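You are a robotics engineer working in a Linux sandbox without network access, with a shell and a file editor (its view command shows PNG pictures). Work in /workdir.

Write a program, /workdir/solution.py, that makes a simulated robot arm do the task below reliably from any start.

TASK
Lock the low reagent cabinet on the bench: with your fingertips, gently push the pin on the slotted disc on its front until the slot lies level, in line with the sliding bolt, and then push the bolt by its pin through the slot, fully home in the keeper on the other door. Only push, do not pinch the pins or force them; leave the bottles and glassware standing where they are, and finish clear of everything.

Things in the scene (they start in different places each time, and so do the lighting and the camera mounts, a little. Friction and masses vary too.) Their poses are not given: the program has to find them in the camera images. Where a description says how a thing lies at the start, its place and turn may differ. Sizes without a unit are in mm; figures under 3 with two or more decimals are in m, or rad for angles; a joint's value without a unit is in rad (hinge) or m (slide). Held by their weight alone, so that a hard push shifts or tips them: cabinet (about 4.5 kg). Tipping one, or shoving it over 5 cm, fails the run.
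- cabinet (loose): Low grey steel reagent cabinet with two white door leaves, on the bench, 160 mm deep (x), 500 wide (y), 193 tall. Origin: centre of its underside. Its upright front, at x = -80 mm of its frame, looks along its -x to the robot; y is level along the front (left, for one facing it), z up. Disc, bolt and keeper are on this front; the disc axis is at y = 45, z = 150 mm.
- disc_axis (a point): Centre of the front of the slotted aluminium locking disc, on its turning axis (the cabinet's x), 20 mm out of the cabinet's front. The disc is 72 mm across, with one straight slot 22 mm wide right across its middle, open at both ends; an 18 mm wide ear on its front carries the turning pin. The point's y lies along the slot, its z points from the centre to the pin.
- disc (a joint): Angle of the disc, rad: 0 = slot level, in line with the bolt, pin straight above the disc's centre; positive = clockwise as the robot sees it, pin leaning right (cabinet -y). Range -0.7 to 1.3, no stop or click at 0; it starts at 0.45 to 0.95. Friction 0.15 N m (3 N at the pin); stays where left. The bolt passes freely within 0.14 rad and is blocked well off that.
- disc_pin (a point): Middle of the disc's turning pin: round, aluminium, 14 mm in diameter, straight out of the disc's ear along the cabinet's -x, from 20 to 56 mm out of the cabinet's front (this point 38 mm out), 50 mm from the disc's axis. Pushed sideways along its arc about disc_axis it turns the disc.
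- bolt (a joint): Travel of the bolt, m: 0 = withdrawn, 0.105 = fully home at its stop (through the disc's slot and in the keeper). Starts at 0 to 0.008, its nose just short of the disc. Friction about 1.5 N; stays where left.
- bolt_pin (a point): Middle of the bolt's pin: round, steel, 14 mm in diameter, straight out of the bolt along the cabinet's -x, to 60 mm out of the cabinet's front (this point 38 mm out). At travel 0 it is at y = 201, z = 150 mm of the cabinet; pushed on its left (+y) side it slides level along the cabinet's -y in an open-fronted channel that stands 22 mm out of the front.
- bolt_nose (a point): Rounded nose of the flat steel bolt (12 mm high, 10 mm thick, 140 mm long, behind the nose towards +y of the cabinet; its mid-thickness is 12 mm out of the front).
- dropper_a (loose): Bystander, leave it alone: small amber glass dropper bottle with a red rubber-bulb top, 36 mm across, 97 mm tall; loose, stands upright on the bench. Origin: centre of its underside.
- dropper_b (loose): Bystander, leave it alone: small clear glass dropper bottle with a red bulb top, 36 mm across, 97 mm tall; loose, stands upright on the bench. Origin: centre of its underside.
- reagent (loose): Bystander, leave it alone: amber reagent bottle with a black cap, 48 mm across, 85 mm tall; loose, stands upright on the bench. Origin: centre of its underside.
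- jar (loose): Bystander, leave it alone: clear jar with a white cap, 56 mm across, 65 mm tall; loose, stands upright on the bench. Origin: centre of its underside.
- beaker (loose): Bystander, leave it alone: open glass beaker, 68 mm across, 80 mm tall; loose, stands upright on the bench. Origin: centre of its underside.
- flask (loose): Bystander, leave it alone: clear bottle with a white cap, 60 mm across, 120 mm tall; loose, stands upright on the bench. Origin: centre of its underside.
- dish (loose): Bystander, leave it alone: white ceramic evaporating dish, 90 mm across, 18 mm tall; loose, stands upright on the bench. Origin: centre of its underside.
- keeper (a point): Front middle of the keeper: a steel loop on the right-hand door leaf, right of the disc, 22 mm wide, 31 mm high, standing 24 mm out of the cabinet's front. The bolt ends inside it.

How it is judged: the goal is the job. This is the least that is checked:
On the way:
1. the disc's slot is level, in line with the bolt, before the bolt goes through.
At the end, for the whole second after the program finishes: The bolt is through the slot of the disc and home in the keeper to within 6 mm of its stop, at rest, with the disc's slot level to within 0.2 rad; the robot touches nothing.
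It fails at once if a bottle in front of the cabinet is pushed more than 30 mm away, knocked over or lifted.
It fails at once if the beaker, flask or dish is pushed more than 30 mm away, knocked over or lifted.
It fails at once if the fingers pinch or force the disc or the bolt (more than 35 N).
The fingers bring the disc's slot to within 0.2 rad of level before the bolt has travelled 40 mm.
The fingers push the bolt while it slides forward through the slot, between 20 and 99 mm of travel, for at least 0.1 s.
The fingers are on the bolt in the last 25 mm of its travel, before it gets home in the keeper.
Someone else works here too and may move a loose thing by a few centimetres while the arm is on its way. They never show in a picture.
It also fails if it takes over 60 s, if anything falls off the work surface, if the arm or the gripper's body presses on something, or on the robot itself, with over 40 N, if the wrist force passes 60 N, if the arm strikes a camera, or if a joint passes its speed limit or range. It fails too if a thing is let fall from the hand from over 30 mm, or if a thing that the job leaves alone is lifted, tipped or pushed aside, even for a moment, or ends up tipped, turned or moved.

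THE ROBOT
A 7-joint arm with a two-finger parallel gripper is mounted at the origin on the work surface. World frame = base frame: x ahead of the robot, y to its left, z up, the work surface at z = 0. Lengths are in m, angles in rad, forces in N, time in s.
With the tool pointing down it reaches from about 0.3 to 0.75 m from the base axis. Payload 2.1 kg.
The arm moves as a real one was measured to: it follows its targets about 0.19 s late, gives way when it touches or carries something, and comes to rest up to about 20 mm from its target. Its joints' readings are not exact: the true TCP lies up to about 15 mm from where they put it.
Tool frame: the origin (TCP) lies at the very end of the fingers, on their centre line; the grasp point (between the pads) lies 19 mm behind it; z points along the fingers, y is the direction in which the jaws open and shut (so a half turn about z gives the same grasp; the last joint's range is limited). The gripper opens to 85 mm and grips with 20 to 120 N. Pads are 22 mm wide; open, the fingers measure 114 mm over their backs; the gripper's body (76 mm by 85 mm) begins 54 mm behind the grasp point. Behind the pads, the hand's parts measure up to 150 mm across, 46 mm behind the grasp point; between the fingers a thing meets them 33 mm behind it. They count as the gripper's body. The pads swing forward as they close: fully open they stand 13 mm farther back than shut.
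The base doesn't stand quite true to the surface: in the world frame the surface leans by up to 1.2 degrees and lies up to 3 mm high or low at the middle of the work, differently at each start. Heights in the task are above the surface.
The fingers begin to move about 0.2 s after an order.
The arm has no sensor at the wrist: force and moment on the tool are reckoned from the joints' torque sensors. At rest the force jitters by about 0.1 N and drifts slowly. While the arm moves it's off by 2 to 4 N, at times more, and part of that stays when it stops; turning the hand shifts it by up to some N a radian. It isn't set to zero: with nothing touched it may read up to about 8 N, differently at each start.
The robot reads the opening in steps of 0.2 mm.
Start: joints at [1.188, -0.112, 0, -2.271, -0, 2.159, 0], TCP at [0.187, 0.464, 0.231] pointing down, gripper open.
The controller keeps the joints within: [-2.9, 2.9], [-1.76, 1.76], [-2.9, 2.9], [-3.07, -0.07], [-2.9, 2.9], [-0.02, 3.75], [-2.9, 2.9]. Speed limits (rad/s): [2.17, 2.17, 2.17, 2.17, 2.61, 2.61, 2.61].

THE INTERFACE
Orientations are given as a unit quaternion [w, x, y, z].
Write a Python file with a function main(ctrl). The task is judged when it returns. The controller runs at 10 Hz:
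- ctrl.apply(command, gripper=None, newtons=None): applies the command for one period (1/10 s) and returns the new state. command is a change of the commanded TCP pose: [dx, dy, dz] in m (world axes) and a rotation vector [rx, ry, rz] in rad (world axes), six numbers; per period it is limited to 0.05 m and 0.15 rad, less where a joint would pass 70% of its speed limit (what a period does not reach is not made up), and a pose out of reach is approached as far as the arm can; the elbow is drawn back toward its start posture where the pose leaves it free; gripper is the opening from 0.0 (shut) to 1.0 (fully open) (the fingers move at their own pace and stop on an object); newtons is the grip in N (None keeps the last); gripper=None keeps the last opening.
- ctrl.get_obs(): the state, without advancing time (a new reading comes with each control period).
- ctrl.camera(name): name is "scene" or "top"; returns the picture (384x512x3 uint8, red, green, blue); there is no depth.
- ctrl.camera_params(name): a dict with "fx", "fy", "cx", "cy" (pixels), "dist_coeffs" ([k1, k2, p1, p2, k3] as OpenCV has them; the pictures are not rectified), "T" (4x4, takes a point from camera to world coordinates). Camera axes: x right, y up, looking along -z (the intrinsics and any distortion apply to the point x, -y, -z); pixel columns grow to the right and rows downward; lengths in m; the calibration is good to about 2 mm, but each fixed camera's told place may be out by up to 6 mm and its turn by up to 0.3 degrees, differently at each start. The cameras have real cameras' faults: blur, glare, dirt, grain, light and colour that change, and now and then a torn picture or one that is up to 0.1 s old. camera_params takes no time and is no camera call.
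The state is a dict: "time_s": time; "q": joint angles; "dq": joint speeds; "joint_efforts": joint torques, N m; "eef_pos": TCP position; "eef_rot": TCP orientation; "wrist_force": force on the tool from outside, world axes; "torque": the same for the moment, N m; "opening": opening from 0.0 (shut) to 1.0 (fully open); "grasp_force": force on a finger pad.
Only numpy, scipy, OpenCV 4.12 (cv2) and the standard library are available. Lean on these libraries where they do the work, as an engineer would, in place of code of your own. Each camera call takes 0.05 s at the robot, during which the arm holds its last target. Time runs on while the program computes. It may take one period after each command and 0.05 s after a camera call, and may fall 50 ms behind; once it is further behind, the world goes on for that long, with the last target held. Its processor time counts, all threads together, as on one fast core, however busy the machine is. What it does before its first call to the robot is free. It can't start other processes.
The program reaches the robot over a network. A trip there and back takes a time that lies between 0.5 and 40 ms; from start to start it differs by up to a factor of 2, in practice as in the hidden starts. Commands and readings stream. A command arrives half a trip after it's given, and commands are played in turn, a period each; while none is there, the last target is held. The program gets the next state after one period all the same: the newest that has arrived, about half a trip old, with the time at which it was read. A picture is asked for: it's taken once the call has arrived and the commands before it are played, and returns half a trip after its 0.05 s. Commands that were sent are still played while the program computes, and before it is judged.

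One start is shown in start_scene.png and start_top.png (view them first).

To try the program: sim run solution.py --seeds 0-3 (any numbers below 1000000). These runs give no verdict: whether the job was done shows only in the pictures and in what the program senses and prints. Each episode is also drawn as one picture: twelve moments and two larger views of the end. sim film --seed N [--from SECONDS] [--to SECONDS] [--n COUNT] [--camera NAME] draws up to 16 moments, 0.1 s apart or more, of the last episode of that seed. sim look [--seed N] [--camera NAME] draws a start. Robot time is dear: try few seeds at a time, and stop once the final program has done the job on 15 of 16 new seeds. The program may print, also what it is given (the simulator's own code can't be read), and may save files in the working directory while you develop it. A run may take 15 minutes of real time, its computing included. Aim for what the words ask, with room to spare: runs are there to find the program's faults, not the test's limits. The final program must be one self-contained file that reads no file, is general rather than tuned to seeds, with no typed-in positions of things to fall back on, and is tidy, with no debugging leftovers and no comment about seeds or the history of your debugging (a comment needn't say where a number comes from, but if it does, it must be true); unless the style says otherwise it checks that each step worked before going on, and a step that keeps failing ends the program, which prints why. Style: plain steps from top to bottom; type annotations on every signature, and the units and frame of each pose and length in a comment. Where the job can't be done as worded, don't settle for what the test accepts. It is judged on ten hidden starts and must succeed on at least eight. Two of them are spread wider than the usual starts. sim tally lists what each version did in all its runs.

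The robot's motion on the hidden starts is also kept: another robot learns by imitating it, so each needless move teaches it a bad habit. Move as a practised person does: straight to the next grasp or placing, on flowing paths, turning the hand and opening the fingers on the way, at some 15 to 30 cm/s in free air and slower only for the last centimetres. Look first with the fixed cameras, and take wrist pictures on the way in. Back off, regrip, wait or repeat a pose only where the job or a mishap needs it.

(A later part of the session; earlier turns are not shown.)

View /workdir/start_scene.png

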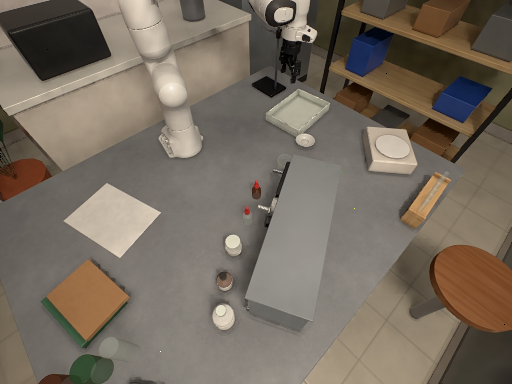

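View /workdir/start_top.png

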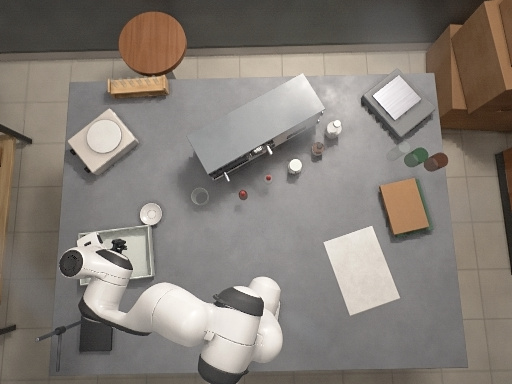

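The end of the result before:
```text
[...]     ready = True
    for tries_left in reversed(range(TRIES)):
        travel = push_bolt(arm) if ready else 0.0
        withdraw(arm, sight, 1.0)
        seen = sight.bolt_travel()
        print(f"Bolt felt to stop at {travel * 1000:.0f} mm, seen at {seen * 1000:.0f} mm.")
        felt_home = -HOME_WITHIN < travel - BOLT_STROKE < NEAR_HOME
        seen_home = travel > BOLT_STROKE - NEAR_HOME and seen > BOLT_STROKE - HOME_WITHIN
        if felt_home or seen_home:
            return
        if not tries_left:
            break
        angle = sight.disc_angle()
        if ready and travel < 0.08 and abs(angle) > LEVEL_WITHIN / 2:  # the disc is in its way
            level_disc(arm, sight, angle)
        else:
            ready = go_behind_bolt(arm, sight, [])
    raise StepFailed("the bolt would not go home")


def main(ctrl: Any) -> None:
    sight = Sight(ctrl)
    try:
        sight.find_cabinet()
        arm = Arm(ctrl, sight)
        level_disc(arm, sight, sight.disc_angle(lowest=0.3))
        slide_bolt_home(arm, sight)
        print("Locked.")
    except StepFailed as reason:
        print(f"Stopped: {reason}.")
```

```bash
cd /workdir; sim run solution.py --seeds 5000-5007
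```

```text
seed 5000: ran (14.86 s, 0.32 s of it while the program computed)
  peaks (forces smoothed over 0.04 s; joint_speed as a share of its limit): {'wrist_N': 8.01, 'joint_speed': 0.37}
  printed:
    Disc seen at 0.02 rad.
    Bolt felt to stop at 105 mm, seen at 107 mm.
    Locked.
seed 5001: ran (14.39 s, 0.29 s of it while the program computed)
  peaks (forces smoothed over 0.04 s; joint_speed as a share of its limit): {'wrist_N': 5.65, 'joint_speed': 0.35}
  printed:
    Disc seen at 0.10 rad.
    Bolt felt to stop at 102 mm, seen at 108 mm.
    Locked.
seed 5002: ran (14.78 s, 0.32 s of it while the program computed)
  peaks (forces smoothed over 0.04 s; joint_speed as a share of its limit): {'wrist_N': 5.02, 'joint_speed': 0.28}
  printed:
    Disc seen at -0.01 rad.
    Bolt felt to stop at 106 mm, seen at 104 mm.
    Locked.
seed 5003: ran (14.57 s, 0.27 s of it while the program computed)
  peaks (forces smoothed over 0.04 s; joint_speed as a share of its limit): {'wrist_N': 6.17, 'joint_speed': 0.4}
  printed:
    Disc seen at 0.01 rad.
    Bolt felt to stop at 104 mm, seen at 103 mm.
    Locked.
seed 5004: ran (15.02 s, 0.3 s of it while the program computed)
  peaks (forces smoothed over 0.04 s; joint_speed as a share of its limit): {'wrist_N': 6.5, 'joint_speed': 0.43}
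  printed:
    Disc seen at 0.01 rad.
    Bolt felt to stop at 105 mm, seen at 105 mm.
    Locked.
seed 5005: ran (15.48 s, 0.28 s of it while the program computed)
  peaks (forces smoothed over 0.04 s; joint_speed as a share of its limit): {'wrist_N': 6.42, 'joint_speed': 0.41}
  printed:
    Disc seen at -0.04 rad.
    Bolt felt to stop at 105 mm, seen at 105 mm.
    Locked.
seed 5006: ran (15.17 s, 0.28 s of it while the program computed)
  peaks (forces smoothed over 0.04 s; joint_speed as a share of its limit): {'wrist_N': 4.42, 'joint_speed': 0.49}
  printed:
    Disc seen at -0.10 rad.
    Bolt felt to stop at 108 mm, seen at 104 mm.
    Locked.
seed 5007: ran (15.97 s, 0.28 s of it while the program computed)
  peaks (forces smoothed over 0.04 s; joint_speed as a share of its limit): {'wrist_N': 5.17, 'joint_speed': 0.34}
  printed:
    Disc seen at -0.03 rad.
    Bolt felt to stop at 105 mm, seen at 105 mm.
    Locked.
seed 5000 drawn, picture: /workdir/pics/film_52_5000.png
seed 5001 drawn, picture: /workdir/pics/film_52_5001.png
seed 5002 drawn, picture: /workdir/pics/film_52_5002.png
seed 5003 drawn, picture: /workdir/pics/film_52_5003.png
seed 5004 drawn, picture: /workdir/pics/film_52_5004.png
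seed 5005 drawn, picture: /workdir/pics/film_52_5005.png
seed 5006 drawn, picture: /workdir/pics/film_52_5006.png
seed 5007 drawn, picture: /workdir/pics/film_52_5007.png
8 run
```

```bash
cd /workdir; sim run solution.py --seeds 5008-5015; sim tally | tail -4; python3 -c "
import cv2,numpy as np,glob
F=sorted(glob.glob('pics/film_*_50??.png'),key=lambda f:f[-8:])
I=[cv2.resize(cv2.imread(f)[745:965,160:460],None,fx=1.6,fy=1.6,interpolation=cv2.INTER_CUBIC) for f in F]
cv2.imwrite('v0.png',np.vstack([np.hstack(I[i:i+4]) for i in range(0,16,4)]))"
```

View /workdir/v0.png

View /workdir/pics/film_52_5007.png

```text
seed 5008: ran (15.17 s, 0.3 s of it while the program computed)
  peaks (forces smoothed over 0.04 s; joint_speed as a share of its limit): {'wrist_N': 6.5, 'joint_speed': 0.69}
  printed:
    Disc seen at -0.08 rad.
    Bolt felt to stop at 107 mm, seen at 104 mm.
    Locked.
seed 5009: ran (14.47 s, 0.3 s of it while the program computed)
  peaks (forces smoothed over 0.04 s; joint_speed as a share of its limit): {'wrist_N': 6.04, 'joint_speed': 0.39}
  printed:
    Disc seen at 0.04 rad.
    Bolt felt to stop at 103 mm, seen at 104 mm.
    Locked.
seed 5010: ran (15.43 s, 0.3 s of it while the program computed)
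  peaks (forces smoothed over 0.04 s; joint_speed as a share of its limit): {'wrist_N': 5.08, 'joint_speed': 0.33}
  printed:
    Disc seen at 0.02 rad.
    Bolt felt to stop at 104 mm, seen at 105 mm.
    Locked.
seed 5011: ran (15.74 s, 0.29 s of it while the program computed)
  peaks (forces smoothed over 0.04 s; joint_speed as a share of its limit): {'wrist_N': 5.59, 'joint_speed': 0.45}
  printed:
    Disc seen at -0.04 rad.
    Bolt felt to stop at 106 mm, seen at 104 mm.
    Locked.
seed 5012: ran (15.49 s, 0.31 s of it while the program computed)
  peaks (forces smoothed over 0.04 s; joint_speed as a share of its limit): {'wrist_N': 5.98, 'joint_speed': 0.43}
  printed:
    Disc seen at -0.03 rad.
    Bolt felt to stop at 107 mm, seen at 105 mm.
    Locked.
seed 5013: ran (14.6 s, 0.32 s of it while the program computed)
  peaks (forces smoothed over 0.04 s; joint_speed as a share of its limit): {'wrist_N': 5.02, 'joint_speed': 0.27}
  printed:
    Disc seen at 0.01 rad.
    Bolt felt to stop at 106 mm, seen at 21 mm.
    Locked.
seed 5014: ran (14.77 s, 0.28 s of it while the program computed)
  peaks (forces smoothed over 0.04 s; joint_speed as a share of its limit): {'wrist_N': 4.73, 'joint_speed': 0.27}
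  printed:
    Disc seen at 0.04 rad.
    Bolt felt to stop at 104 mm, seen at 104 mm.
    Locked.
seed 5015: ran (14.83 s, 0.29 s of it while the program computed)
  peaks (forces smoothed over 0.04 s; joint_speed as a share of its limit): {'wrist_N': 4.57, 'joint_speed': 0.34}
  printed:
    Disc seen at 0.08 rad.
    Bolt felt to stop at 104 mm, seen at 106 mm.
    Locked.
seed 5008 drawn, picture: /workdir/pics/film_60_5008.png
seed 5009 drawn, picture: /workdir/pics/film_60_5009.png
seed 5010 drawn, picture: /workdir/pics/film_60_5010.png
seed 5011 drawn, picture: /workdir/pics/film_60_5011.png
seed 5012 drawn, picture: /workdir/pics/film_60_5012.png
seed 5013 drawn, picture: /workdir/pics/film_60_5013.png
seed 5014 drawn, picture: /workdir/pics/film_60_5014.png
seed 5015 drawn, picture: /workdir/pics/film_60_5015.png
8 run
version 8, dev.py: 6 runs, on seeds 115,134,149,159,182,198; peak wrist force 9 N, highest fall 0 mm, largest shift of a thing to be left alone 0 mm
version 9, dev.py: 5 runs, on seeds 105,128,137,198,203; peak wrist force 7 N, highest fall 0 mm, largest shift of a thing to be left alone 0 mm
version 10, dev.py: 4 runs, on seeds 105,128,198,203; peak wrist force 8 N, highest fall 0 mm, largest shift of a thing to be left alone 0 mm
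version 11, solution.py as it stands: 16 runs, on seeds 5000-5015; peak wrist force 8 N, highest fall 0 mm, largest shift of a thing to be left alone 0 mm
```

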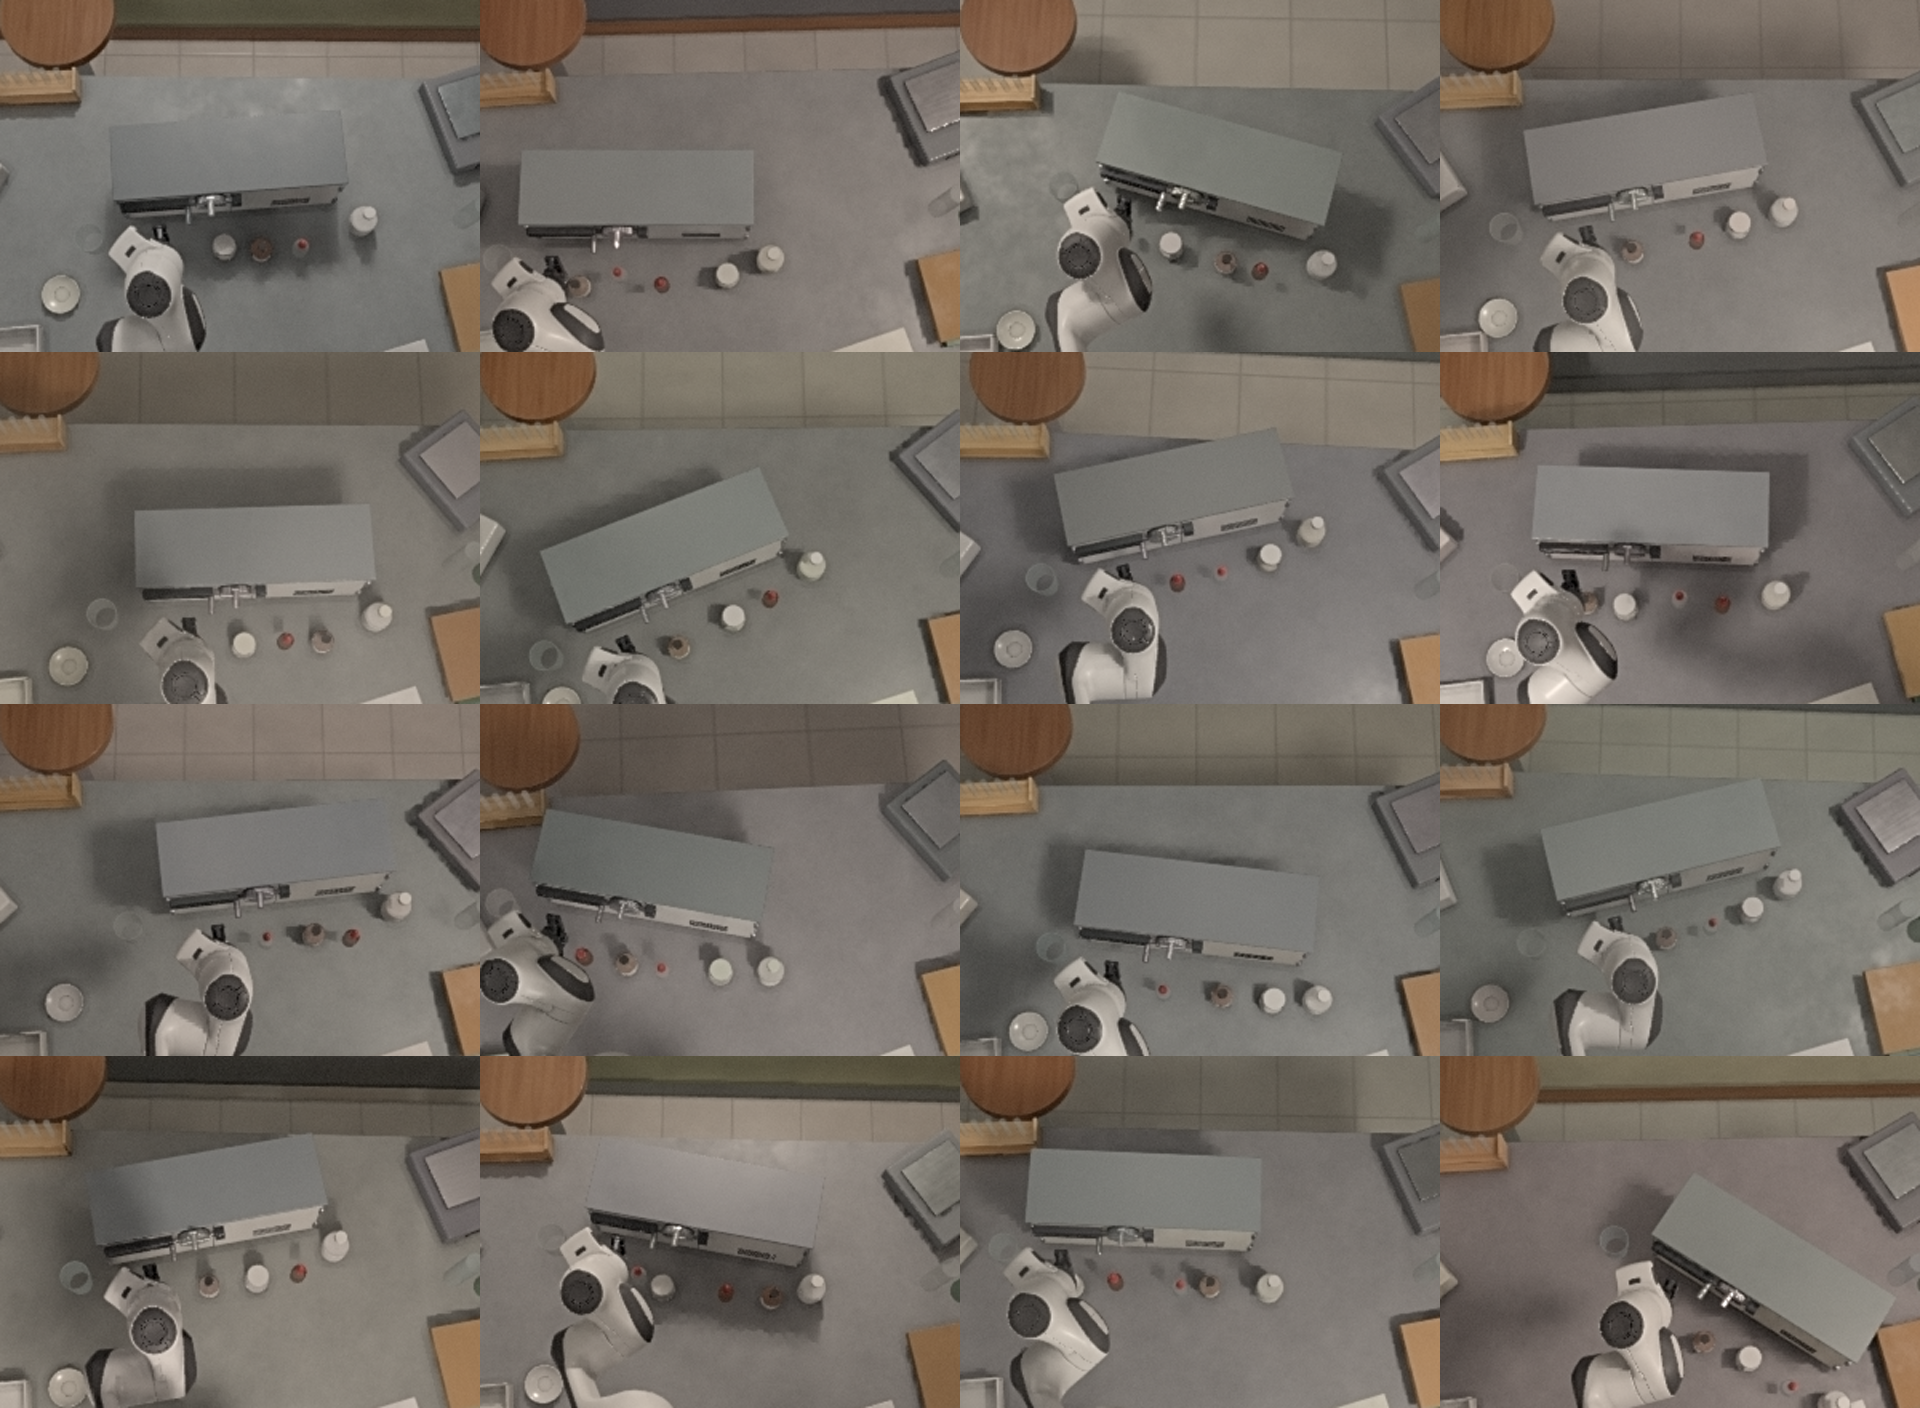

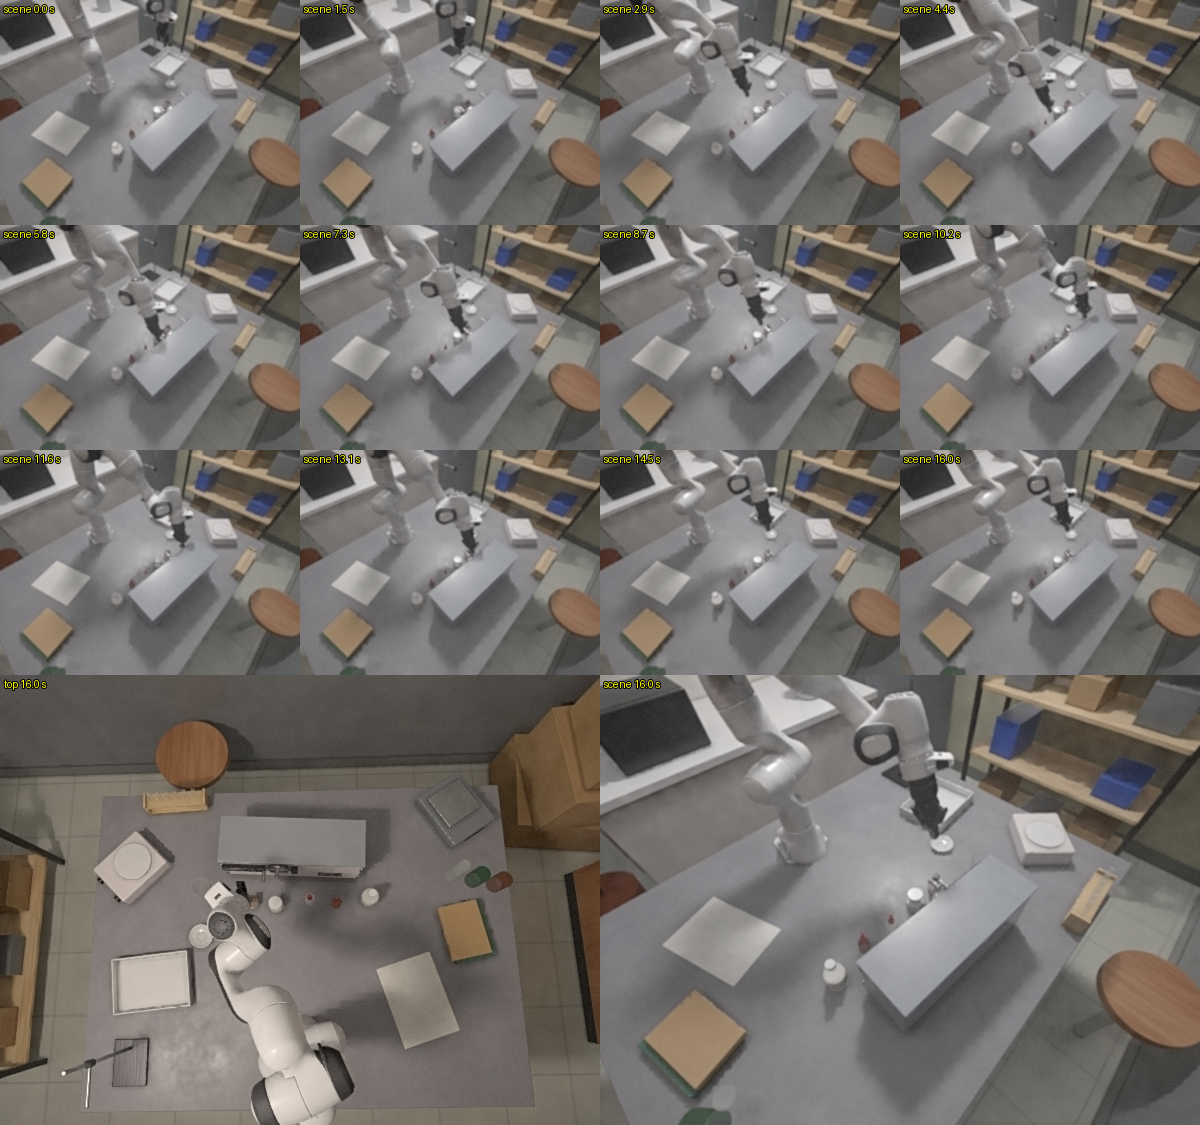

